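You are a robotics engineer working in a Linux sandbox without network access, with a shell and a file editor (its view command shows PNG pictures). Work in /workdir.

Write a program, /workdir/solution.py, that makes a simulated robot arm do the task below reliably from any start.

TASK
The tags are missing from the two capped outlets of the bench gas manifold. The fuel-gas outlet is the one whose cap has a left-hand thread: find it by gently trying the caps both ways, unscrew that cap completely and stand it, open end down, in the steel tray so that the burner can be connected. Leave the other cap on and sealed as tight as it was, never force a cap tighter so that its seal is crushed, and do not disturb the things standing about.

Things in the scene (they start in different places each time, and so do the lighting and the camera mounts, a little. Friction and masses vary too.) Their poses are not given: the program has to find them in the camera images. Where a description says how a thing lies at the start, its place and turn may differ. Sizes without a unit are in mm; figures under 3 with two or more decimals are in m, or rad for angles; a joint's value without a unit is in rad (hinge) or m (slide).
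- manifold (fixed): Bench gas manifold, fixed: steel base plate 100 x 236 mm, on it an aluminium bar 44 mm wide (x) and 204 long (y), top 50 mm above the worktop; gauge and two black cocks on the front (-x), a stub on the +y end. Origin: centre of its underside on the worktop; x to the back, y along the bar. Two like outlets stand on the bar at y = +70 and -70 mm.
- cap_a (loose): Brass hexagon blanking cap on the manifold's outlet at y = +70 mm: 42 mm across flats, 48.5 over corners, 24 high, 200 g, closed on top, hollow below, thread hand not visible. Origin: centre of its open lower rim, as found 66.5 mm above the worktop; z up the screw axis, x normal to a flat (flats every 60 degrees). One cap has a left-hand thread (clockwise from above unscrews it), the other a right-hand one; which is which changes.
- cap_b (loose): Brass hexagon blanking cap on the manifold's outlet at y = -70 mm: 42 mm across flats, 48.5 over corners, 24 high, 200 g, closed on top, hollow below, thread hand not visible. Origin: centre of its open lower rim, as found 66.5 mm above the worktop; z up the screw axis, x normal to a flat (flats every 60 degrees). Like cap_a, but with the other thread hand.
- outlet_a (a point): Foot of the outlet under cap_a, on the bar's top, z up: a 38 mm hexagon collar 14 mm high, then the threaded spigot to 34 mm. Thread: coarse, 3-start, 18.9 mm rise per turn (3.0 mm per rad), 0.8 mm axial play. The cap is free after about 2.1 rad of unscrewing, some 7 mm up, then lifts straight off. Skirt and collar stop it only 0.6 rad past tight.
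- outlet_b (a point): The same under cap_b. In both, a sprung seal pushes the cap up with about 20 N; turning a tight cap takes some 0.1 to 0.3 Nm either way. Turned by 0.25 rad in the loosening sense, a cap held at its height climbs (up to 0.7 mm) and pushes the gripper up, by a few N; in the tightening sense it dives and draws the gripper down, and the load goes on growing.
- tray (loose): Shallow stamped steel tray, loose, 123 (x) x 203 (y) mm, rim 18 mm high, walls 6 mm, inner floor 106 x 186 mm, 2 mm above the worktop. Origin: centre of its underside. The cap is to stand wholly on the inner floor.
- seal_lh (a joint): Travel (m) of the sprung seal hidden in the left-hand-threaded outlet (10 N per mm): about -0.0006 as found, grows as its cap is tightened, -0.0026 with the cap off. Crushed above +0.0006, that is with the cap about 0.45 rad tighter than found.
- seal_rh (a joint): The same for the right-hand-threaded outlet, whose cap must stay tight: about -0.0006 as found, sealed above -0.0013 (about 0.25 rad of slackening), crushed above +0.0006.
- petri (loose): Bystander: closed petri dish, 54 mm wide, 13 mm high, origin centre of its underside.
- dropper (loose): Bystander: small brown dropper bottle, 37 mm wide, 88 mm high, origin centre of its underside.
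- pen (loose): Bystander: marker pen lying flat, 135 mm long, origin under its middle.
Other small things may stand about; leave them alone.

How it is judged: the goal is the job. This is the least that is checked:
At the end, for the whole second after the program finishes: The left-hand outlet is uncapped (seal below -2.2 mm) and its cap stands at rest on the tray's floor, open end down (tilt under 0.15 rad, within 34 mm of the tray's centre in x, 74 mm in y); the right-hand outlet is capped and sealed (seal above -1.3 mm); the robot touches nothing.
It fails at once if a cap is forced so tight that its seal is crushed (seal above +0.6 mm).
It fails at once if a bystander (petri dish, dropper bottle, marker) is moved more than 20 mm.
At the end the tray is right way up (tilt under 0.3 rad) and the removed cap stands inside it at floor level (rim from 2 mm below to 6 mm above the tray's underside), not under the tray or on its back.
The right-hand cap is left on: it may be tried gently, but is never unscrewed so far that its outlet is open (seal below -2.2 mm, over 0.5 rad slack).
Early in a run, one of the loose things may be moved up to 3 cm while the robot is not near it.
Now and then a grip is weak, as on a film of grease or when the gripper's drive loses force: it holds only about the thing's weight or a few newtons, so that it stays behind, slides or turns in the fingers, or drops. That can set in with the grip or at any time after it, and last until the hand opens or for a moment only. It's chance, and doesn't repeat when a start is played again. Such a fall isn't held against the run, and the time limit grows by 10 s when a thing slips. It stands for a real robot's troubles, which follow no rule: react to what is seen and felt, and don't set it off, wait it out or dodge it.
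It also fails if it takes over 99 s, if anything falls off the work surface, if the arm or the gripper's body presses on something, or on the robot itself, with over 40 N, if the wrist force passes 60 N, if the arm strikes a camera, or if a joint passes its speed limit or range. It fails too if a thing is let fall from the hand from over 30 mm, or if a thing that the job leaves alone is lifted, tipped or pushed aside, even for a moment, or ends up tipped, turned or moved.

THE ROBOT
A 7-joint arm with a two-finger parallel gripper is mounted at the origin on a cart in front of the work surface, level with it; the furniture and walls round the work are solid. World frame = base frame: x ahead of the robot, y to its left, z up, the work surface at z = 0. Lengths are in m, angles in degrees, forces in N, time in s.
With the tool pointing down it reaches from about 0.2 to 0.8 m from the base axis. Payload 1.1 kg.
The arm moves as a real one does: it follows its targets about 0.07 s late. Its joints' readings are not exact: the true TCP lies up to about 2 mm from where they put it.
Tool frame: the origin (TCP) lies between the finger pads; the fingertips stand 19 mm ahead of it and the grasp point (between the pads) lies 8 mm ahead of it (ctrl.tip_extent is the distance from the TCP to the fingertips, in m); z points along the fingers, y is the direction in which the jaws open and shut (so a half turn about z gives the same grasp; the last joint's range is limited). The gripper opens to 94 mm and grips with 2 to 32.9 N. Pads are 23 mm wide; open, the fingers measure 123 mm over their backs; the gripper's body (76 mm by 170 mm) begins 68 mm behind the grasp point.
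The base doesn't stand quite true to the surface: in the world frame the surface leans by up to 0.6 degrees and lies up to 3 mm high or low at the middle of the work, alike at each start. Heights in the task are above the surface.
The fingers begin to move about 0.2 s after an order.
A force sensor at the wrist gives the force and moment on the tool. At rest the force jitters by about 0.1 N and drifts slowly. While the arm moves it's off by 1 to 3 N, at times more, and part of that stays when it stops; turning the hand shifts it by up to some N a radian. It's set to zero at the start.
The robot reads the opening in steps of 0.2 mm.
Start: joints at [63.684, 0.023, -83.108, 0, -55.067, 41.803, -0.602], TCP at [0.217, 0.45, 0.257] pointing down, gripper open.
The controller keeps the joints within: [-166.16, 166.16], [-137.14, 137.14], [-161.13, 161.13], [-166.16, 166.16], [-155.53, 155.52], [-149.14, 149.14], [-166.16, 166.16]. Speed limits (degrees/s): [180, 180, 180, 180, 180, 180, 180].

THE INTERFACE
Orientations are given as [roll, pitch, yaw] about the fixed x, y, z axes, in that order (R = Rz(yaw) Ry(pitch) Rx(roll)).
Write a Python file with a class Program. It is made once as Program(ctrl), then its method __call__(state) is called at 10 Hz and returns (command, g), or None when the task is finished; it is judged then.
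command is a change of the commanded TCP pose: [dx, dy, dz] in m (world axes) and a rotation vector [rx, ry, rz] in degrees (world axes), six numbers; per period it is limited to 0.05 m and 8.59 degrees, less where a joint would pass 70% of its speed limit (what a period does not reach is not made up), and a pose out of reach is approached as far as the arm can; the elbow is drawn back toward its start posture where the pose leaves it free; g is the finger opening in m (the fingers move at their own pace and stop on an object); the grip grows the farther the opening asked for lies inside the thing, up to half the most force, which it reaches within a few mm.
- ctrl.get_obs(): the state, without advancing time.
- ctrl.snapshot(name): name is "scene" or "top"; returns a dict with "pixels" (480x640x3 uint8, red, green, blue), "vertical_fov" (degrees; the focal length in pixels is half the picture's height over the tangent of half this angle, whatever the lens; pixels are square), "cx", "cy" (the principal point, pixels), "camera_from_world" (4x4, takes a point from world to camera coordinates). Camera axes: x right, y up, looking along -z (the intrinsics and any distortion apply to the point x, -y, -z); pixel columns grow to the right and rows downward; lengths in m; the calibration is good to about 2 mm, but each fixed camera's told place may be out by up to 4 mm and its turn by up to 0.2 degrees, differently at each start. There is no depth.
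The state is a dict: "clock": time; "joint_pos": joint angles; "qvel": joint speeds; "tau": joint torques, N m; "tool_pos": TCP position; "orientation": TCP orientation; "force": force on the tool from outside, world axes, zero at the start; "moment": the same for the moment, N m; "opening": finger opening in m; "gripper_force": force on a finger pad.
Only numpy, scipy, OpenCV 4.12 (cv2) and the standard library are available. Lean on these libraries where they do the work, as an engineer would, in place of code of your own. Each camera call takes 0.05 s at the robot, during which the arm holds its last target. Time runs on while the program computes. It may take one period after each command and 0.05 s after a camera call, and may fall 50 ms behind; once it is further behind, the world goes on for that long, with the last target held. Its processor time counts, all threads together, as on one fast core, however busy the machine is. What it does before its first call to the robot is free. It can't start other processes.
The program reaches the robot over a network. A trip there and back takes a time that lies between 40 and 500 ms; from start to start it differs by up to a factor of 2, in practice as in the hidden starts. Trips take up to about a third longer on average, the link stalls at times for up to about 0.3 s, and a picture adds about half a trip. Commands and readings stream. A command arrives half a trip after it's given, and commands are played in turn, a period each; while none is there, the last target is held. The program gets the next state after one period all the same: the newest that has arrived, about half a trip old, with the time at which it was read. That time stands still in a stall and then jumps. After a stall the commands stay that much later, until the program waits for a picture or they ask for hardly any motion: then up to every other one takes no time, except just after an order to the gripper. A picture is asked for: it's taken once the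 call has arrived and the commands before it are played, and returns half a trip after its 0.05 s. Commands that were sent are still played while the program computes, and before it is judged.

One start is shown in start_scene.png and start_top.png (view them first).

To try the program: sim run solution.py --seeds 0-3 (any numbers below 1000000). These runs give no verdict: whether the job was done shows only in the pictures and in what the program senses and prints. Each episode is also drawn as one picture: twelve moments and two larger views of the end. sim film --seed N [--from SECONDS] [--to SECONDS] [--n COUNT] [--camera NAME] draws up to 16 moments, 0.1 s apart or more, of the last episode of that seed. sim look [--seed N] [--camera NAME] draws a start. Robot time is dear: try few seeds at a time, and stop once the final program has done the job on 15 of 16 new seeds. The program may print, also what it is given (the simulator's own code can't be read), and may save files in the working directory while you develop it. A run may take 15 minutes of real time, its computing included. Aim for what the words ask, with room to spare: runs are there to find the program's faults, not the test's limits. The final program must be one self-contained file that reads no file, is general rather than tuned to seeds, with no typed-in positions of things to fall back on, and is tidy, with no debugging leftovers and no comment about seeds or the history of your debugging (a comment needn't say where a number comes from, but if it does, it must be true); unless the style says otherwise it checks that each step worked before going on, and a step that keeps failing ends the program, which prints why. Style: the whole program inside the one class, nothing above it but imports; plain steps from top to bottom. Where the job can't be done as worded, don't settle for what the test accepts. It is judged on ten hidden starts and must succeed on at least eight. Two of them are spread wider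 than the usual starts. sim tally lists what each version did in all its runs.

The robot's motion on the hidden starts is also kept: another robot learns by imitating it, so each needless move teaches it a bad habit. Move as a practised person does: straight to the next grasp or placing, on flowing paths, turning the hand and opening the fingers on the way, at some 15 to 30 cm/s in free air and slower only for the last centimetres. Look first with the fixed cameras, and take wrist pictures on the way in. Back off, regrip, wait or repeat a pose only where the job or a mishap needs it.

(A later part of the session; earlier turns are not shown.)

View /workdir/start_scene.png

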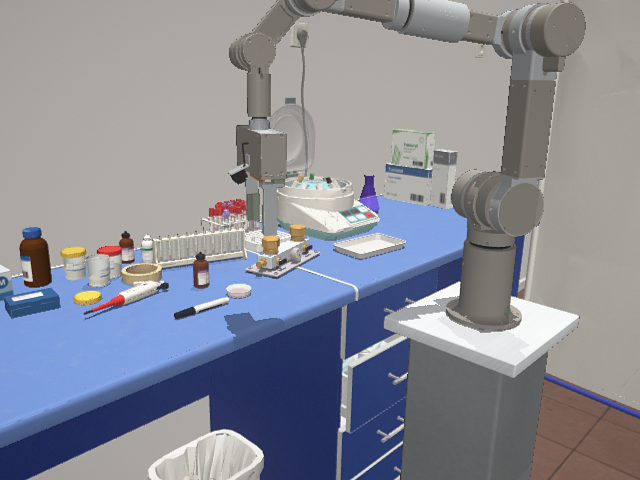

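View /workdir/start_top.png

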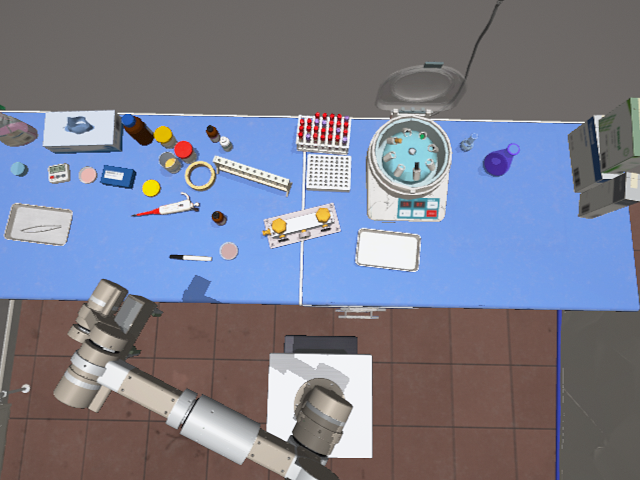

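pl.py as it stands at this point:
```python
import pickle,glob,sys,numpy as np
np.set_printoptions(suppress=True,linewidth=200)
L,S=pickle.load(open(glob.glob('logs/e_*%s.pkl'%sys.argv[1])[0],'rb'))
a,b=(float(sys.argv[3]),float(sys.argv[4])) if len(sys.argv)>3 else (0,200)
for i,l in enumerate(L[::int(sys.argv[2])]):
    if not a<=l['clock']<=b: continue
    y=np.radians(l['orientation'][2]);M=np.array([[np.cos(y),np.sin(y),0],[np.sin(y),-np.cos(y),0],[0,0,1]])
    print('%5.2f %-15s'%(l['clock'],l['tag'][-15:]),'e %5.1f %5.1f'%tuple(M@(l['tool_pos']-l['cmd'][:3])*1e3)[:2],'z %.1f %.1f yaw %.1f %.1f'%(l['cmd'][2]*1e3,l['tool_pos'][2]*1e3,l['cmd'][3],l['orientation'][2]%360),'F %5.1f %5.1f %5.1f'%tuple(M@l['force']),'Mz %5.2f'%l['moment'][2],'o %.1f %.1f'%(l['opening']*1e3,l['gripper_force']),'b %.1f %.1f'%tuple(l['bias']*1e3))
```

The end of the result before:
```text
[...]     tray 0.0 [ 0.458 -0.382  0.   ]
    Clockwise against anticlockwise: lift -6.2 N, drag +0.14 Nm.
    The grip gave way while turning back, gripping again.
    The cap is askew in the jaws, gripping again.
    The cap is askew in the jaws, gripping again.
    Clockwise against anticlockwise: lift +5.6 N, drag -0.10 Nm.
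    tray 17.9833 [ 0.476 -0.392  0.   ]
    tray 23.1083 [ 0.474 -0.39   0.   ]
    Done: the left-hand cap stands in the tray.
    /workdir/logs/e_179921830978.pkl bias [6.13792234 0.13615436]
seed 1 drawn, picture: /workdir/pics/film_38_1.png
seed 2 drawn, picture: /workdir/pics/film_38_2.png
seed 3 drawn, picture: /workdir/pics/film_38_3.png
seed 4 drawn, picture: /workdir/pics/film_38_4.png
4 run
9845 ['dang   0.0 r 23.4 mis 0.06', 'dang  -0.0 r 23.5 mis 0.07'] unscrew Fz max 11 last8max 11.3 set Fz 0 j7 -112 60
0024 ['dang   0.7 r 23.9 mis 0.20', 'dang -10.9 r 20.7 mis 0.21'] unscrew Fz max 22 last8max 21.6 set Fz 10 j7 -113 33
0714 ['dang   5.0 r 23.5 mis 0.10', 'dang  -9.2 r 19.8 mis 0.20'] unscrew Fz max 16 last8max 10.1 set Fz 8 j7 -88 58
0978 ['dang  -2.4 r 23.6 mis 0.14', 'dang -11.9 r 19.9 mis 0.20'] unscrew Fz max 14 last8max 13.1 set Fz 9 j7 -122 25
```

```bash
cd /workdir; python3 pl.py 9845 2 12.5 25; echo; python3 pl.py 0714 1 3.2 11.5; echo;  python3 pl.py 0978 2 5 13
```

```text
12.60 unscrew/let_go  e  -0.2   0.8 z 97.1 95.3 yaw 148.7 153.9 F   0.3   0.2  10.9 Mz  0.11 o 42.0 16.5 b 4.1 -2.9
12.84 unscrew/let_go  e  -0.1   0.7 z 97.1 95.7 yaw 148.7 149.0 F   1.2  -2.8  13.5 Mz  0.10 o 42.0 16.5 b 4.1 -2.9
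13.04 unscrew/travel  e  -2.0   0.2 z 97.5 95.2 yaw 148.7 148.9 F   1.2  -0.5   0.3 Mz  0.00 o 54.6 0.0 b 4.1 -2.9
13.23 screw/grip/shut e  -1.5  -0.1 z 97.5 95.1 yaw 148.7 148.8 F   1.1  -0.3   0.2 Mz  0.02 o 58.0 0.0 b 4.1 -2.9
13.43 screw/grip/shut e  -1.0  -0.4 z 97.5 96.7 yaw 148.7 148.6 F   1.2  -0.4   0.3 Mz  0.00 o 58.0 0.0 b 4.1 -2.9
13.63 screw/grip/shut e  -1.7   0.1 z 97.5 98.8 yaw 148.7 148.6 F   1.4  -0.8  -1.0 Mz  0.03 o 45.5 16.5 b 4.1 -2.9
13.84 screw/grip/shut e  -1.2  -0.1 z 97.9 98.7 yaw 148.7 148.6 F   0.5   0.6  -0.2 Mz  0.02 o 45.3 16.4 b 4.1 -2.9
14.03 rew/grip/let_go e  -1.0  -0.3 z 97.9 98.7 yaw 148.7 148.6 F   0.5   0.4  -0.3 Mz  0.02 o 45.3 16.4 b 4.1 -2.9
14.23 rew/grip/let_go e  -0.9  -0.4 z 97.9 98.7 yaw 148.7 148.6 F   0.5   0.5   0.1 Mz  0.02 o 45.3 16.4 b 4.1 -2.9
14.43 rew/grip/let_go e  -0.5  -0.3 z 97.9 98.7 yaw 148.7 148.6 F   0.5  -0.3  -0.0 Mz  0.02 o 45.3 16.4 b 4.1 -2.9
14.61 rew/grip/travel e   0.3   0.3 z 97.9 98.6 yaw 153.0 148.7 F   1.3   0.1  -0.2 Mz -0.01 o 57.4 0.0 b 4.1 -2.9
14.82 rew/grip/travel e   0.3   0.5 z 97.9 98.6 yaw 156.7 149.2 F   0.9  -0.1   0.0 Mz -0.00 o 58.0 0.0 b 4.1 -2.9
15.01 rew/grip/travel e   0.3   0.5 z 97.9 98.6 yaw 157.9 153.3 F   0.7  -0.9   0.4 Mz  0.01 o 58.0 0.0 b 4.1 -2.9
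15.22 screw/grip/shut e   0.3   0.5 z 97.9 98.6 yaw 157.9 157.0 F   1.0  -0.3  -0.5 Mz  0.00 o 58.0 0.0 b 4.1 -2.9
15.42 screw/grip/shut e   0.3   0.5 z 97.9 98.7 yaw 157.9 157.9 F   0.8  -0.1  -0.2 Mz  0.02 o 58.0 0.0 b 4.1 -2.9
15.62 screw/grip/shut e   0.3   0.5 z 97.9 98.6 yaw 157.9 157.9 F   0.8  -0.0  -0.4 Mz  0.02 o 45.3 0.4 b 4.1 -2.9
15.84 screw/grip/shut e   0.3   0.0 z 98.6 98.7 yaw 157.9 157.9 F   1.0  -0.7   0.5 Mz  0.02 o 43.2 16.5 b 4.1 -2.9
16.03 screw/grip/shut e   0.3  -0.0 z 98.6 98.7 yaw 157.9 157.9 F   1.2  -0.8   0.4 Mz  0.02 o 43.2 16.5 b 4.1 -2.9
16.22 rew/grip/let_go e   0.3  -0.0 z 98.6 98.7 yaw 157.9 157.9 F   1.0  -0.8   0.6 Mz  0.01 o 43.2 16.5 b 4.1 -2.9
16.43 rew/grip/let_go e   0.4  -0.1 z 98.6 98.7 yaw 157.9 157.9 F   0.5  -0.4   0.4 Mz  0.01 o 43.2 16.5 b 4.1 -2.9
16.60 rew/grip/let_go e   0.6  -0.2 z 98.6 98.6 yaw 157.9 157.9 F   1.0  -0.1  -0.2 Mz  0.02 o 51.5 0.0 b 4.1 -2.9
16.83 rew/grip/travel e   0.6  -0.1 z 98.6 98.6 yaw 153.6 157.9 F   1.1  -0.2  -0.3 Mz  0.00 o 58.0 0.0 b 4.1 -2.9
17.03 rew/grip/travel e   1.0   0.5 z 98.6 98.6 yaw 145.7 157.2 F   0.9  -0.2   0.2 Mz  0.02 o 58.0 0.0 b 4.1 -2.9
17.21 rew/grip/travel e   1.0   0.5 z 98.6 98.6 yaw 141.3 152.6 F   1.8   0.4  -0.8 Mz  0.00 o 58.0 0.0 b 4.1 -2.9
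17.43 rew/grip/travel e   1.1   0.3 z 98.6 98.6 yaw 139.5 144.8 F   1.2  -0.7  -0.6 Mz  0.01 o 58.0 0.0 b 4.1 -2.9
17.64 screw/grip/shut e   1.1   0.3 z 98.6 98.6 yaw 139.5 140.7 F   1.6  -0.5  -0.3 Mz  0.00 o 58.0 0.0 b 4.1 -2.9
17.83 screw/grip/shut e   1.1   0.2 z 98.6 98.6 yaw 139.5 139.6 F   1.6   0.0   0.0 Mz  0.01 o 58.0 0.0 b 4.1 -2.9
18.02 screw/grip/shut e   1.1   0.1 z 98.6 98.6 yaw 139.5 139.5 F   2.6   0.5   1.0 Mz  0.01 o 47.3 17.5 b 4.1 -2.9
18.23 screw/grip/shut e   1.0  -0.0 z 98.6 98.6 yaw 139.5 139.5 F   1.6  -0.2   0.2 Mz  0.02 o 46.9 16.5 b 4.1 -2.9
18.43 rew/grip/let_go e   0.7   0.2 z 98.6 99.0 yaw 139.5 139.5 F   1.5  -0.2  -1.8 Mz  0.01 o 46.9 16.4 b 4.1 -2.9
18.62 rew/grip/let_go e   0.6   0.3 z 98.6 99.1 yaw 139.5 139.5 F   1.5  -0.4  -2.0 Mz  0.02 o 46.9 16.4 b 4.1 -2.9
18.82 rew/grip/let_go e   0.5   0.4 z 98.6 99.2 yaw 139.5 139.5 F   1.4  -0.3  -2.0 Mz  0.01 o 46.9 16.4 b 4.1 -2.9
19.02 rew/grip/travel e   0.0   0.9 z 98.6 100.5 yaw 143.8 139.5 F   1.1  -0.5   0.2 Mz  0.00 o 57.8 0.0 b 4.1 -2.9
19.23 rew/grip/travel e   0.0   0.9 z 98.6 100.6 yaw 150.6 140.1 F   0.7  -0.4   0.1 Mz  0.01 o 58.0 0.0 b 4.1 -2.9
19.42 rew/grip/travel e  -0.1   0.9 z 98.6 100.6 yaw 154.0 145.0 F   0.9  -0.3   0.0 Mz  0.01 o 58.0 0.0 b 4.1 -2.9
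19.62 screw/grip/shut e  -0.2   0.9 z 98.6 100.6 yaw 154.9 151.3 F   1.5  -0.5   0.1 Mz  0.00 o 58.0 0.0 b 4.1 -2.9
19.83 screw/grip/shut e  -0.5   1.0 z 98.6 100.6 yaw 154.9 154.4 F   0.7  -0.4  -0.2 Mz  0.00 o 58.0 0.0 b 4.1 -2.9
20.03 screw/grip/shut e  -0.5   1.0 z 98.6 100.6 yaw 154.9 154.9 F   1.0  -0.5  -0.2 Mz  0.01 o 57.8 0.0 b 4.1 -2.9
20.23 screw/grip/shut e  -0.6  -0.0 z 100.1 100.7 yaw 154.9 154.9 F   0.9  -1.7   1.6 Mz  0.03 o 44.7 16.4 b 4.1 -2.9
20.43 screw/grip/shut e  -0.6   0.0 z 100.1 100.7 yaw 154.9 154.9 F   0.9  -1.8   1.4 Mz  0.02 o 44.7 16.4 b 4.1 -2.9
20.63 rew/grip/let_go e  -0.5  -0.0 z 100.1 100.7 yaw 154.9 154.9 F   0.3  -1.4   1.0 Mz  0.03 o 44.7 16.4 b 4.1 -2.9
20.83 rew/grip/let_go e  -0.3  -0.1 z 100.1 100.8 yaw 154.9 154.9 F   0.7  -1.5  -1.2 Mz  0.02 o 44.7 16.5 b 4.1 -2.9
21.03 rew/grip/travel e  -0.8   0.2 z 100.1 101.4 yaw 153.4 154.9 F   0.8  -0.3   0.0 Mz  0.01 o 55.4 0.0 b 4.1 -2.9
21.20 rew/grip/travel e  -1.0   0.3 z 100.1 101.6 yaw 146.3 154.9 F   0.8  -0.5  -0.0 Mz  0.01 o 58.0 0.0 b 4.1 -2.9
21.43 rew/grip/travel e  -1.0   0.3 z 100.1 101.6 yaw 134.9 152.3 F   0.9  -0.3   0.2 Mz  0.01 o 58.0 0.0 b 4.1 -2.9
21.63 rew/grip/travel e  -0.9   0.5 z 100.1 101.6 yaw 128.2 143.6 F   0.6  -0.5  -0.2 Mz  0.03 o 58.0 0.0 b 4.1 -2.9
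21.83 rew/grip/travel e  -0.8   0.6 z 100.1 101.6 yaw 124.9 133.2 F   1.2  -0.2   0.8 Mz  0.00 o 58.0 0.0 b 4.1 -2.9
22.04 screw/grip/shut e  -0.7   0.7 z 100.1 101.6 yaw 124.1 127.2 F   0.9  -0.4  -0.2 Mz  0.01 o 58.0 0.0 b 4.1 -2.9
22.23 screw/grip/shut e  -0.5   0.4 z 100.1 101.5 yaw 124.1 124.6 F   1.0  -0.2  -0.1 Mz  0.01 o 58.0 0.0 b 4.1 -2.9
22.44 screw/grip/shut e  -0.1   0.6 z 100.1 101.5 yaw 124.1 124.1 F   1.1  -0.4   0.2 Mz  0.02 o 57.2 0.0 b 4.1 -2.9
22.63 screw/grip/shut e   0.0  -0.0 z 101.5 101.5 yaw 124.1 124.1 F   0.3  -1.6   0.8 Mz  0.03 o 45.3 16.5 b 4.1 -2.9
22.83 screw/grip/shut e   0.0  -0.0 z 101.5 101.5 yaw 124.1 124.1 F   0.3  -1.5   0.8 Mz  0.02 o 45.3 16.5 b 4.1 -2.9
23.04 rew/grip/let_go e   0.2  -0.2 z 101.5 102.0 yaw 124.1 124.1 F   1.2  -0.8  -1.9 Mz  0.01 o 45.3 16.4 b 4.1 -2.9
23.23 rew/grip/let_go e   0.1  -0.1 z 101.5 102.2 yaw 124.1 124.1 F   1.0  -0.7  -1.9 Mz  0.02 o 45.3 16.4 b 4.1 -2.9
23.43 rew/grip/travel e  -0.1   0.4 z 101.5 102.8 yaw 125.5 124.1 F   1.5  -0.3   0.2 Mz  0.01 o 55.0 0.0 b 4.1 -2.9
23.63 rew/grip/travel e  -0.2   0.5 z 101.5 103.0 yaw 130.6 124.1 F   1.5  -0.5   0.1 Mz  0.02 o 58.0 0.0 b 4.1 -2.9
23.82 rew/grip/travel e  -0.3   0.5 z 101.5 103.0 yaw 133.2 126.6 F   0.3  -0.3  -0.1 Mz  0.01 o 58.0 0.0 b 4.1 -2.9
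24.02                 e  -0.3   0.5 z 101.5 103.0 yaw 133.3 131.0 F   1.6   0.0  -0.3 Mz  0.01 o 58.0 0.0 b 4.1 -2.9

 3.23 take/grip/shut  e  -0.2  -0.6 z 89.0 90.2 yaw 232.2 232.2 F   0.2  -0.5  -0.3 Mz  0.00 o 48.9 0.0 b 0.0 0.0
 3.33 take/grip/shut  e   0.2   0.6 z 89.0 89.8 yaw 232.2 232.2 F   0.5   3.8   0.6 Mz  0.05 o 42.0 16.4 b 0.0 0.0
 3.42 take/grip/shut  e   0.2  -0.0 z 90.2 89.8 yaw 232.2 232.2 F   0.2   4.2   0.2 Mz  0.06 o 42.0 16.4 b 0.0 0.0
 3.53 is_left/turn_to e   0.2   0.0 z 90.2 89.8 yaw 233.6 232.2 F   0.9   4.7   0.8 Mz  0.05 o 42.0 16.4 b 0.0 0.0
 3.62 is_left/turn_to e   0.0   0.1 z 90.2 89.8 yaw 236.7 232.2 F   0.8   4.7   0.6 Mz  0.06 o 42.0 16.4 b -0.4 0.3
 3.73 is_left/turn_to e   0.0   0.0 z 90.2 89.8 yaw 239.8 232.5 F   0.7   4.2   1.2 Mz -0.04 o 42.0 16.4 b -0.4 0.3
 3.83 is_left/turn_to e   0.0  -0.1 z 90.2 89.9 yaw 241.2 234.1 F   1.0   3.1   1.9 Mz -0.08 o 42.0 16.4 b -0.4 0.3
 3.93 is_left/turn_to e   0.0  -0.2 z 90.2 89.9 yaw 241.2 237.2 F   0.1   2.9   3.3 Mz -0.08 o 42.0 16.4 b -0.2 0.5
 4.03 is_left/turn_to e   0.0  -0.2 z 90.2 90.0 yaw 241.2 239.8 F   0.8   1.8   4.6 Mz -0.05 o 42.0 16.4 b 0.1 0.8
 4.12 is_left/turn_to e   0.0  -0.2 z 90.2 90.0 yaw 240.2 240.9 F   0.7   2.0   5.3 Mz -0.02 o 42.0 16.4 b 0.5 1.2
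 4.23 is_left/turn_to e   0.0  -0.2 z 90.2 90.0 yaw 237.7 241.1 F   0.6   2.0   5.2 Mz -0.02 o 42.0 16.4 b 0.8 1.7
 4.33 is_left/turn_to e   0.0  -0.3 z 90.2 90.0 yaw 234.2 241.0 F   1.1   2.0   4.9 Mz  0.01 o 42.0 16.4 b 1.1 2.1
 4.41 is_left/turn_to e   0.0  -0.5 z 90.2 90.0 yaw 230.3 240.3 F   0.9   2.5   4.7 Mz  0.07 o 42.0 16.4 b 1.3 2.4
 4.53 is_left/turn_to e   0.0  -0.5 z 90.2 89.9 yaw 226.8 237.2 F   0.8   5.3   3.3 Mz  0.13 o 42.0 16.4 b 1.4 2.6
 4.63 is_left/turn_to e   0.0  -1.3 z 90.2 89.8 yaw 224.2 233.7 F   2.1   2.8   0.7 Mz  0.07 o 44.4 1.1 b 1.4 2.6
 4.72 is_left/turn_to e   0.0  -1.2 z 90.2 89.7 yaw 223.2 230.5 F   4.1   4.1   0.1 Mz  0.15 o 44.9 2.1 b 1.4 2.6
 4.83 is_left/turn_to e   0.0  -0.9 z 90.2 89.7 yaw 223.2 227.2 F   5.0   5.0   1.2 Mz  0.15 o 44.9 2.5 b 1.4 2.6
 4.92 is_left/turn_to e   0.0  -0.7 z 90.2 89.6 yaw 223.2 224.7 F   5.2   5.0   1.3 Mz  0.17 o 45.1 3.0 b 1.4 2.6
 5.03 is_left/let_go  e   0.2  -0.6 z 90.2 89.4 yaw 223.2 223.6 F   4.7   4.9   4.2 Mz  0.16 o 45.1 3.0 b 1.4 2.6
 5.12 is_left/let_go  e   0.2  -0.6 z 90.2 89.3 yaw 223.2 223.4 F   3.5   4.7   5.0 Mz  0.14 o 45.1 2.8 b 1.4 2.6
 5.22 is_left/let_go  e   0.2  -0.5 z 90.2 89.2 yaw 223.2 223.4 F   2.9   4.8   4.8 Mz  0.11 o 45.1 2.7 b 1.4 2.6
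 5.33 is_left/let_go  e   0.2  -0.5 z 90.2 89.2 yaw 223.2 223.4 F   2.7   4.8   4.8 Mz  0.12 o 45.1 2.7 b 1.4 2.6
 5.42 is_left/let_go  e  -0.7  -1.2 z 90.2 89.2 yaw 223.2 223.3 F  -0.6   0.0   0.0 Mz  0.00 o 50.7 0.0 b 1.4 2.6
 5.52 _left/grip/shut e  -0.7  -1.2 z 90.2 89.2 yaw 223.2 223.2 F  -0.0  -0.1  -0.7 Mz -0.00 o 57.0 0.0 b 1.4 2.6
 5.63 _left/grip/shut e  -0.6  -1.1 z 90.2 88.9 yaw 223.2 223.2 F  -0.1  -0.5  -0.5 Mz  0.01 o 57.8 0.0 b 1.4 2.6
 5.73 _left/grip/shut e  -0.2  -0.9 z 90.2 88.6 yaw 223.2 223.2 F   0.0  -0.4  -0.1 Mz  0.01 o 58.0 0.0 b 1.4 2.6
 5.83 _left/grip/shut e  -0.2  -0.9 z 90.2 89.0 yaw 223.2 223.2 F  -0.1  -0.6  -0.6 Mz  0.00 o 58.0 0.0 b 1.4 2.6
 5.92 _left/grip/shut e  -0.5  -1.1 z 90.2 89.9 yaw 223.2 223.2 F   0.1   0.2  -0.7 Mz  0.00 o 52.5 0.0 b 1.4 2.6
 6.03 _left/grip/shut e  -0.7   0.1 z 90.2 90.1 yaw 223.2 223.3 F   2.1  -0.1  -0.7 Mz  0.04 o 44.2 16.1 b 1.4 2.6
 6.13 _left/grip/shut e  -0.7  -0.0 z 90.2 90.1 yaw 223.2 223.3 F   1.1   0.9  -2.0 Mz  0.04 o 44.2 16.0 b 1.4 2.6
 6.23 _left/grip/shut e  -0.7   0.0 z 90.2 90.1 yaw 223.2 223.3 F   1.2   0.9  -2.7 Mz  0.04 o 44.2 16.0 b 1.4 2.6
 6.33 _left/grip/shut e  -0.7   0.0 z 90.2 90.2 yaw 223.2 223.3 F   0.3   0.4  -4.1 Mz  0.04 o 44.2 16.0 b 1.4 2.6
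 6.43 eft/grip/let_go e  -0.7   0.0 z 90.2 90.2 yaw 223.2 223.3 F  -0.4   0.0  -4.9 Mz  0.04 o 44.2 16.0 b 1.4 2.6
 6.53 eft/grip/let_go e  -0.7   0.0 z 90.2 90.2 yaw 223.2 223.3 F  -0.9  -0.2  -5.6 Mz  0.04 o 44.2 15.9 b 1.4 2.6
 6.63 eft/grip/let_go e  -0.7   0.0 z 90.2 90.3 yaw 223.2 223.3 F  -1.9  -0.6  -6.5 Mz  0.04 o 44.2 15.9 b 1.4 2.6
 6.72 eft/grip/let_go e  -0.7   0.0 z 90.2 90.3 yaw 223.2 223.3 F  -2.3  -0.9  -7.2 Mz  0.04 o 44.2 15.9 b 1.4 2.6
 6.83 eft/grip/let_go e  -0.1   0.3 z 90.2 90.8 yaw 223.2 223.2 F   0.9   0.6  -0.9 Mz  0.01 o 51.1 0.0 b 1.4 2.6
 6.93 eft/grip/travel e  -0.3   0.2 z 90.2 91.4 yaw 224.7 223.2 F   0.1   0.1  -0.4 Mz  0.00 o 57.2 0.0 b 1.4 2.6
 7.03 eft/grip/travel e  -0.3   0.2 z 90.2 91.5 yaw 226.6 223.2 F   0.3   0.1  -0.5 Mz -0.01 o 57.8 0.0 b 1.4 2.6
 7.13 eft/grip/travel e  -0.3   0.2 z 90.2 91.5 yaw 228.0 223.4 F  -0.1  -0.2  -1.2 Mz -0.01 o 58.0 0.0 b 1.4 2.6
 7.23 eft/grip/travel e  -0.3   0.2 z 90.2 91.5 yaw 228.8 224.8 F  -0.1  -0.7  -0.6 Mz -0.00 o 58.0 0.0 b 1.4 2.6
 7.32 _left/grip/shut e  -0.3   0.2 z 90.2 91.5 yaw 228.8 226.3 F   0.6   0.1  -0.6 Mz -0.01 o 58.0 0.0 b 1.4 2.6
 7.43 _left/grip/shut e  -0.0   0.4 z 90.2 91.5 yaw 228.8 227.9 F   0.1  -0.1  -0.8 Mz -0.00 o 58.0 0.0 b 1.4 2.6
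 7.52 _left/grip/shut e  -0.0   0.4 z 90.2 91.5 yaw 228.8 228.6 F   0.1  -0.3  -1.0 Mz  0.01 o 58.0 0.0 b 1.4 2.6
 7.63 _left/grip/shut e  -0.0   0.4 z 90.2 91.5 yaw 228.8 228.8 F   0.2  -0.3  -0.7 Mz  0.00 o 58.0 0.0 b 1.4 2.6
 7.73 _left/grip/shut e  -0.0   0.4 z 90.2 91.5 yaw 228.8 228.8 F   0.3  -0.3  -0.6 Mz  0.01 o 51.1 0.0 b 1.4 2.6
 7.83 _left/grip/shut e   0.1  -0.4 z 90.2 91.5 yaw 228.8 228.8 F  -1.5   0.0  -1.0 Mz  0.05 o 42.6 16.2 b 1.4 2.6
 7.93 _left/grip/shut e   0.1   0.0 z 91.5 91.5 yaw 228.8 228.8 F  -0.9  -1.1  -1.5 Mz  0.04 o 42.6 16.2 b 1.4 2.6
 8.03 is_left/turn_to e   0.0   0.1 z 91.5 91.5 yaw 229.7 228.8 F  -0.9  -1.0  -1.4 Mz  0.04 o 42.6 16.2 b 1.4 2.6
 8.12 is_left/turn_to e   0.0   0.3 z 91.5 91.5 yaw 232.0 228.8 F  -0.9  -1.2  -1.6 Mz  0.04 o 42.6 16.2 b 1.5 2.8
 8.23 is_left/turn_to e   0.0   0.5 z 91.5 91.5 yaw 235.0 229.0 F  -1.4  -1.3  -5.0 Mz -0.02 o 42.6 16.2 b 1.6 3.0
 8.33 is_left/turn_to e   0.0   0.6 z 91.5 91.6 yaw 238.0 230.1 F  -1.2  -2.7  -6.7 Mz -0.11 o 42.6 16.1 b 1.7 3.1
 8.43 is_left/turn_to e   0.0   0.7 z 91.5 91.7 yaw 240.3 232.3 F  -0.4  -4.5  -7.4 Mz -0.12 o 42.6 16.1 b 1.7 3.1
 8.53 is_left/turn_to e   0.0   0.7 z 91.5 91.9 yaw 241.2 235.3 F  -0.0  -4.3  -8.0 Mz -0.06 o 42.6 16.2 b 1.7 3.2
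 8.62 is_left/turn_to e   0.0   0.5 z 91.5 92.0 yaw 241.2 237.9 F   1.0  -4.0  -7.6 Mz -0.06 o 42.6 16.2 b 1.7 3.1
 8.72 is_left/turn_to e   0.0   0.4 z 91.5 92.1 yaw 241.2 240.2 F   1.0  -4.0  -8.4 Mz -0.04 o 42.6 16.2 b 1.6 3.0
 8.82 is_left/turn_to e   0.0   0.3 z 91.5 92.2 yaw 240.2 241.2 F   1.1  -3.5  -8.8 Mz -0.03 o 42.6 16.2 b 1.4 2.8
 8.93 is_left/turn_to e   0.0   0.1 z 91.5 92.2 yaw 237.7 241.4 F   1.6  -3.3  -8.4 Mz -0.03 o 42.6 16.2 b 1.3 2.6
 9.03 is_left/turn_to e   0.0  -0.1 z 91.5 92.2 yaw 234.2 241.3 F   1.5  -2.8  -8.1 Mz  0.00 o 42.6 16.3 b 1.1 2.4
 9.13 is_left/turn_to e   0.0  -0.3 z 91.5 92.2 yaw 230.3 240.2 F   1.2  -2.5  -8.6 Mz  0.15 o 42.6 16.4 b 1.0 2.2
 9.21 is_left/turn_to e   0.1  -0.3 z 91.5 92.1 yaw 226.8 238.4 F   1.6  -2.2  -9.0 Mz  0.19 o 42.6 16.4 b 0.9 2.1
 9.33 is_left/turn_to e   0.1  -0.0 z 91.5 91.9 yaw 224.2 234.2 F   2.0  -2.0 -13.0 Mz  0.20 o 42.6 16.4 b 0.9 2.2
 9.43 is_left/turn_to e   0.0   0.1 z 91.5 91.8 yaw 223.2 230.5 F   0.7  -1.7 -17.0 Mz  0.18 o 42.6 16.4 b 1.1 2.5
 9.53 is_left/turn_to e   0.0   0.3 z 91.5 91.8 yaw 223.2 227.1 F   0.3  -1.6 -16.0 Mz  0.18 o 42.6 16.4 b 1.3 2.9
 9.63 is_left/turn_to e   0.0   0.4 z 91.5 91.7 yaw 223.2 224.7 F   0.2  -0.7 -16.4 Mz  0.21 o 42.6 16.4 b 1.6 3.4
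 9.73 leave_a/turn_to e   0.0   0.5 z 91.5 91.7 yaw 224.6 223.5 F   0.7  -0.6 -16.7 Mz  0.21 o 42.6 16.4 b 1.9 3.8
 9.83 leave_a/turn_to e   0.0   0.7 z 91.5 91.7 yaw 227.7 223.3 F   0.8  -0.2 -16.8 Mz  0.20 o 42.6 16.4 b 2.0 4.0
 9.93 leave_a/turn_to e   0.1   1.0 z 91.5 91.7 yaw 230.8 223.3 F   0.6  -0.2 -16.7 Mz  0.17 o 42.6 16.4 b 2.2 4.2
10.03 leave_a/turn_to e   0.1   1.1 z 91.5 91.7 yaw 232.2 224.8 F   0.4  -0.7 -17.0 Mz -0.12 o 42.6 16.1 b 2.2 4.4
10.12 leave_a/turn_to e   0.0   0.9 z 91.5 91.8 yaw 232.2 227.4 F   0.9  -2.7 -16.6 Mz -0.17 o 42.6 16.1 b 2.3 4.5
10.22 leave_a/turn_to e   0.0   0.8 z 91.5 91.8 yaw 232.2 230.3 F   1.7  -4.7 -15.2 Mz -0.11 o 42.6 16.2 b 2.4 4.6
10.33 leave_a/let_go  e  -0.1   0.7 z 91.5 91.8 yaw 232.2 231.9 F   1.9  -4.3 -14.7 Mz -0.05 o 42.6 16.2 b 2.4 4.6
10.43 leave_a/let_go  e  -0.1   0.7 z 91.5 91.8 yaw 232.2 232.2 F   1.7  -3.7 -15.2 Mz -0.02 o 42.6 16.2 b 2.4 4.6
10.53 leave_a/let_go  e  -0.1   0.7 z 91.5 91.8 yaw 232.2 232.2 F   1.7  -3.7 -15.0 Mz -0.02 o 42.6 16.2 b 2.4 4.6
10.62 leave_a/let_go  e  -0.2   0.7 z 91.5 91.8 yaw 232.2 232.2 F   2.5  -3.1 -15.1 Mz -0.02 o 42.6 16.2 b 2.4 4.6
10.73 leave_a/let_go  e  -1.3  -0.0 z 91.5 92.6 yaw 232.2 232.3 F   0.5  -0.7  -2.0 Mz  0.00 o 49.5 0.0 b 2.4 4.6
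10.82 take/travel     e  -1.7  -0.3 z 96.5 93.2 yaw 232.2 232.3 F   0.3  -0.3  -0.2 Mz  0.00 o 66.3 0.0 b 2.4 4.6
10.93 take/travel     e  -1.8  -0.3 z 106.5 93.4 yaw 232.2 232.3 F   0.3  -0.2  -0.3 Mz -0.00 o 75.0 0.0 b 2.4 4.6
11.02 take/travel     e  -1.8  -0.3 z 121.5 93.4 yaw 232.2 232.3 F   0.2  -0.2  -0.7 Mz  0.01 o 75.8 0.0 b 2.4 4.6
11.08 take/travel     e -11.4  10.1 z 133.3 94.4 yaw 235.2 232.3 F  -0.1   0.1  -1.3 Mz  0.00 o 76.0 0.0 b 2.4 4.6
11.23 take/travel     e -25.5  30.3 z 137.1 105.1 yaw 240.3 232.3 F   0.5   0.7  -0.2 Mz -0.01 o 76.0 0.0 b 2.4 4.6
11.33 take/travel     e -45.1  49.5 z 138.0 121.1 yaw 246.2 233.0 F  -0.4   1.6   0.0 Mz  0.00 o 76.0 0.0 b 2.4 4.6
11.43 take/travel     e -60.7  57.3 z 137.2 134.6 yaw 252.0 236.3 F  -1.0   1.0   1.1 Mz -0.02 o 76.0 0.0 b 2.4 4.6

 5.08 is_left/turn_to e   0.0  -0.5 z 90.2 90.1 yaw 252.6 264.1 F  -1.5   1.8   9.2 Mz  0.09 o 42.0 16.4 b 5.3 1.7
 5.28 is_left/turn_to e   0.0  -0.4 z 90.2 90.0 yaw 251.6 256.8 F  -0.2   0.5   7.3 Mz  0.15 o 42.0 16.4 b 5.3 1.3
 5.48 is_left/turn_to e   0.0  -0.2 z 90.2 89.8 yaw 251.6 252.2 F  -1.2   0.1   7.0 Mz  0.17 o 42.0 16.4 b 5.3 0.5
 5.67 leave_a/turn_to e   0.0  -0.1 z 90.2 89.7 yaw 256.1 251.8 F  -1.3   0.7   6.1 Mz  0.15 o 42.0 16.4 b 5.2 0.1
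 5.88 leave_a/turn_to e   0.0  -0.1 z 90.2 89.8 yaw 260.6 252.7 F  -0.4   1.5   7.0 Mz  0.01 o 42.0 16.4 b 5.2 -0.1
 6.08 leave_a/turn_to e   0.0   0.3 z 90.2 88.8 yaw 260.6 258.0 F  -0.4  -0.8   0.0 Mz -0.01 o 45.1 0.0 b 5.2 -0.1
 6.28 leave_a/let_go  e   0.2   0.7 z 90.2 88.4 yaw 260.6 260.6 F  -0.2  -1.4   0.3 Mz  0.00 o 45.5 0.5 b 5.2 -0.1
 6.45 leave_a/let_go  e  -0.4   0.6 z 90.2 89.4 yaw 260.6 260.6 F   0.3  -0.5  -0.1 Mz -0.01 o 45.5 0.0 b 5.2 -0.1
 6.67 ave_a/grip/shut e  -1.0   0.0 z 90.2 90.5 yaw 260.6 260.6 F   0.2  -0.5   0.3 Mz -0.01 o 56.2 0.0 b 5.2 -0.1
 6.86 ave_a/grip/shut e  -0.4  -0.1 z 90.2 90.7 yaw 260.6 260.6 F  -0.0  -0.5   0.2 Mz -0.01 o 58.0 0.0 b 5.2 -0.1
 7.07 ave_a/grip/shut e  -0.1  -0.4 z 90.2 90.8 yaw 260.6 260.5 F   0.2  -0.6   0.2 Mz -0.01 o 57.2 0.0 b 5.2 -0.1
 7.28 ave_a/grip/shut e  -0.0  -0.0 z 90.8 90.9 yaw 260.6 260.6 F  -0.3  -1.1  -0.2 Mz  0.06 o 42.8 16.1 b 5.2 -0.1
 7.47 ave_a/grip/shut e  -0.1  -0.0 z 90.8 90.9 yaw 260.6 260.6 F  -0.5  -1.2  -0.2 Mz  0.08 o 42.8 16.1 b 5.2 -0.1
 7.67 e_a/grip/let_go e  -0.0   0.0 z 90.8 91.0 yaw 260.6 260.6 F  -0.7  -2.0  -4.5 Mz  0.07 o 42.8 16.1 b 5.2 -0.1
 7.84 e_a/grip/let_go e  -0.0   0.0 z 90.8 91.0 yaw 260.6 260.6 F  -0.9  -2.7  -4.8 Mz  0.07 o 42.8 16.1 b 5.2 -0.1
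 8.07 e_a/grip/travel e  -0.1  -0.1 z 90.8 92.1 yaw 261.9 260.6 F   0.1  -0.8  -0.0 Mz -0.01 o 53.9 0.0 b 5.2 -0.1
 8.28 ave_a/grip/shut e  -0.2  -0.4 z 90.8 92.4 yaw 262.5 260.6 F  -0.4  -0.8  -0.2 Mz -0.01 o 58.0 0.0 b 5.2 -0.1
 8.47 ave_a/grip/shut e  -0.2  -0.4 z 90.8 92.4 yaw 262.5 262.0 F  -0.6  -0.1  -0.1 Mz -0.02 o 58.0 0.0 b 5.2 -0.1
 8.68 ave_a/grip/shut e  -0.2  -0.4 z 90.8 92.4 yaw 262.5 262.4 F  -0.1  -0.6  -0.2 Mz -0.02 o 57.8 0.0 b 5.2 -0.1
 8.88 ave_a/grip/shut e  -0.1  -0.2 z 90.8 92.4 yaw 262.5 262.4 F   0.6   0.4   1.3 Mz  0.03 o 43.2 16.1 b 5.2 -0.1
 9.08 ave_a/grip/shut e  -0.1  -0.0 z 92.3 92.4 yaw 262.5 262.4 F   0.6   1.1   1.8 Mz  0.03 o 43.2 16.1 b 5.2 -0.1
 9.27 e_a/grip/let_go e  -0.1  -0.0 z 92.3 92.4 yaw 262.5 262.4 F   0.9   1.8   2.2 Mz  0.03 o 43.2 16.1 b 5.2 -0.1
 9.48 e_a/grip/let_go e  -0.1  -0.0 z 92.3 92.4 yaw 262.5 262.4 F   1.0   1.7   2.2 Mz  0.03 o 43.2 16.1 b 5.2 -0.1
 9.68 e_a/grip/let_go e  -0.1  -0.0 z 92.3 92.4 yaw 262.5 262.4 F   0.9   1.5   1.7 Mz  0.07 o 43.4 6.2 b 5.2 -0.1
 9.88 e_a/grip/travel e  -0.2  -0.2 z 92.3 92.4 yaw 259.6 262.4 F   0.0  -0.4  -0.1 Mz -0.01 o 57.6 0.0 b 5.2 -0.1
10.07 ave_a/grip/shut e  -0.2  -0.2 z 92.3 92.4 yaw 258.7 261.9 F   0.3  -0.3  -0.4 Mz -0.01 o 58.0 0.0 b 5.2 -0.1
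10.28 ave_a/grip/shut e  -0.2  -0.2 z 92.3 92.4 yaw 258.7 259.2 F  -0.2  -0.1  -0.1 Mz -0.01 o 58.0 0.0 b 5.2 -0.1
10.46 ave_a/grip/shut e  -0.2  -0.2 z 92.3 92.4 yaw 258.7 258.7 F   0.0  -0.0   0.1 Mz -0.01 o 58.0 0.0 b 5.2 -0.1
10.67 ave_a/grip/shut e  -0.1   0.1 z 92.3 92.4 yaw 258.7 258.7 F  -0.5   1.2   1.2 Mz  0.03 o 42.0 16.4 b 5.2 -0.1
10.88 leave_a/turn_to e   0.0  -0.4 z 92.4 92.4 yaw 259.6 258.7 F  -0.5   1.3   1.3 Mz  0.02 o 42.0 16.4 b 5.2 -0.1
11.07 leave_a/turn_to e   0.0  -0.3 z 92.4 92.4 yaw 260.6 258.7 F  -0.6   1.1   1.3 Mz  0.02 o 42.0 16.4 b 5.3 -0.2
11.26 leave_a/turn_to e  -0.0  -0.3 z 92.4 92.5 yaw 260.6 259.8 F  -0.5   0.6  -3.6 Mz -0.09 o 42.2 16.4 b 5.3 -0.2
11.48 leave_a/let_go  e   0.0  -0.3 z 92.4 92.6 yaw 260.6 260.5 F  -0.5  -0.3  -6.8 Mz -0.09 o 42.2 16.4 b 5.3 -0.3
11.68 leave_a/let_go  e   0.0  -0.3 z 92.4 92.7 yaw 260.6 260.5 F  -0.4  -0.6  -9.2 Mz -0.08 o 42.2 16.4 b 5.3 -0.3
11.88 take/travel     e  -0.2  -0.9 z 97.4 94.5 yaw 260.6 260.6 F   0.0   0.1   0.3 Mz  0.00 o 57.8 0.0 b 5.3 -0.3
12.08 take/travel     e  -0.2  -1.1 z 122.4 95.1 yaw 260.6 260.6 F  -0.2  -0.5  -0.1 Mz -0.01 o 75.6 0.0 b 5.3 -0.3
12.27 take/travel     e -38.0  -6.9 z 137.1 100.0 yaw 269.0 260.6 F  -0.8  -0.2  -1.1 Mz -0.01 o 76.0 0.0 b 5.3 -0.3
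12.44 take/travel     e -92.6 -21.3 z 137.3 124.1 yaw 280.8 261.6 F  -1.2  -0.2  -0.2 Mz -0.01 o 76.0 0.0 b 5.3 -0.3
12.67 take/travel     e -92.2 -40.6 z 124.8 145.3 yaw 290.0 271.6 F  -1.2  -1.7   0.4 Mz -0.01 o 76.0 0.0 b 5.3 -0.3
12.85 take/travel     e -40.6 -28.8 z 102.4 144.4 yaw 290.2 282.3 F  -0.3  -0.2  -0.2 Mz -0.01 o 76.0 0.0 b 5.3 -0.3
```

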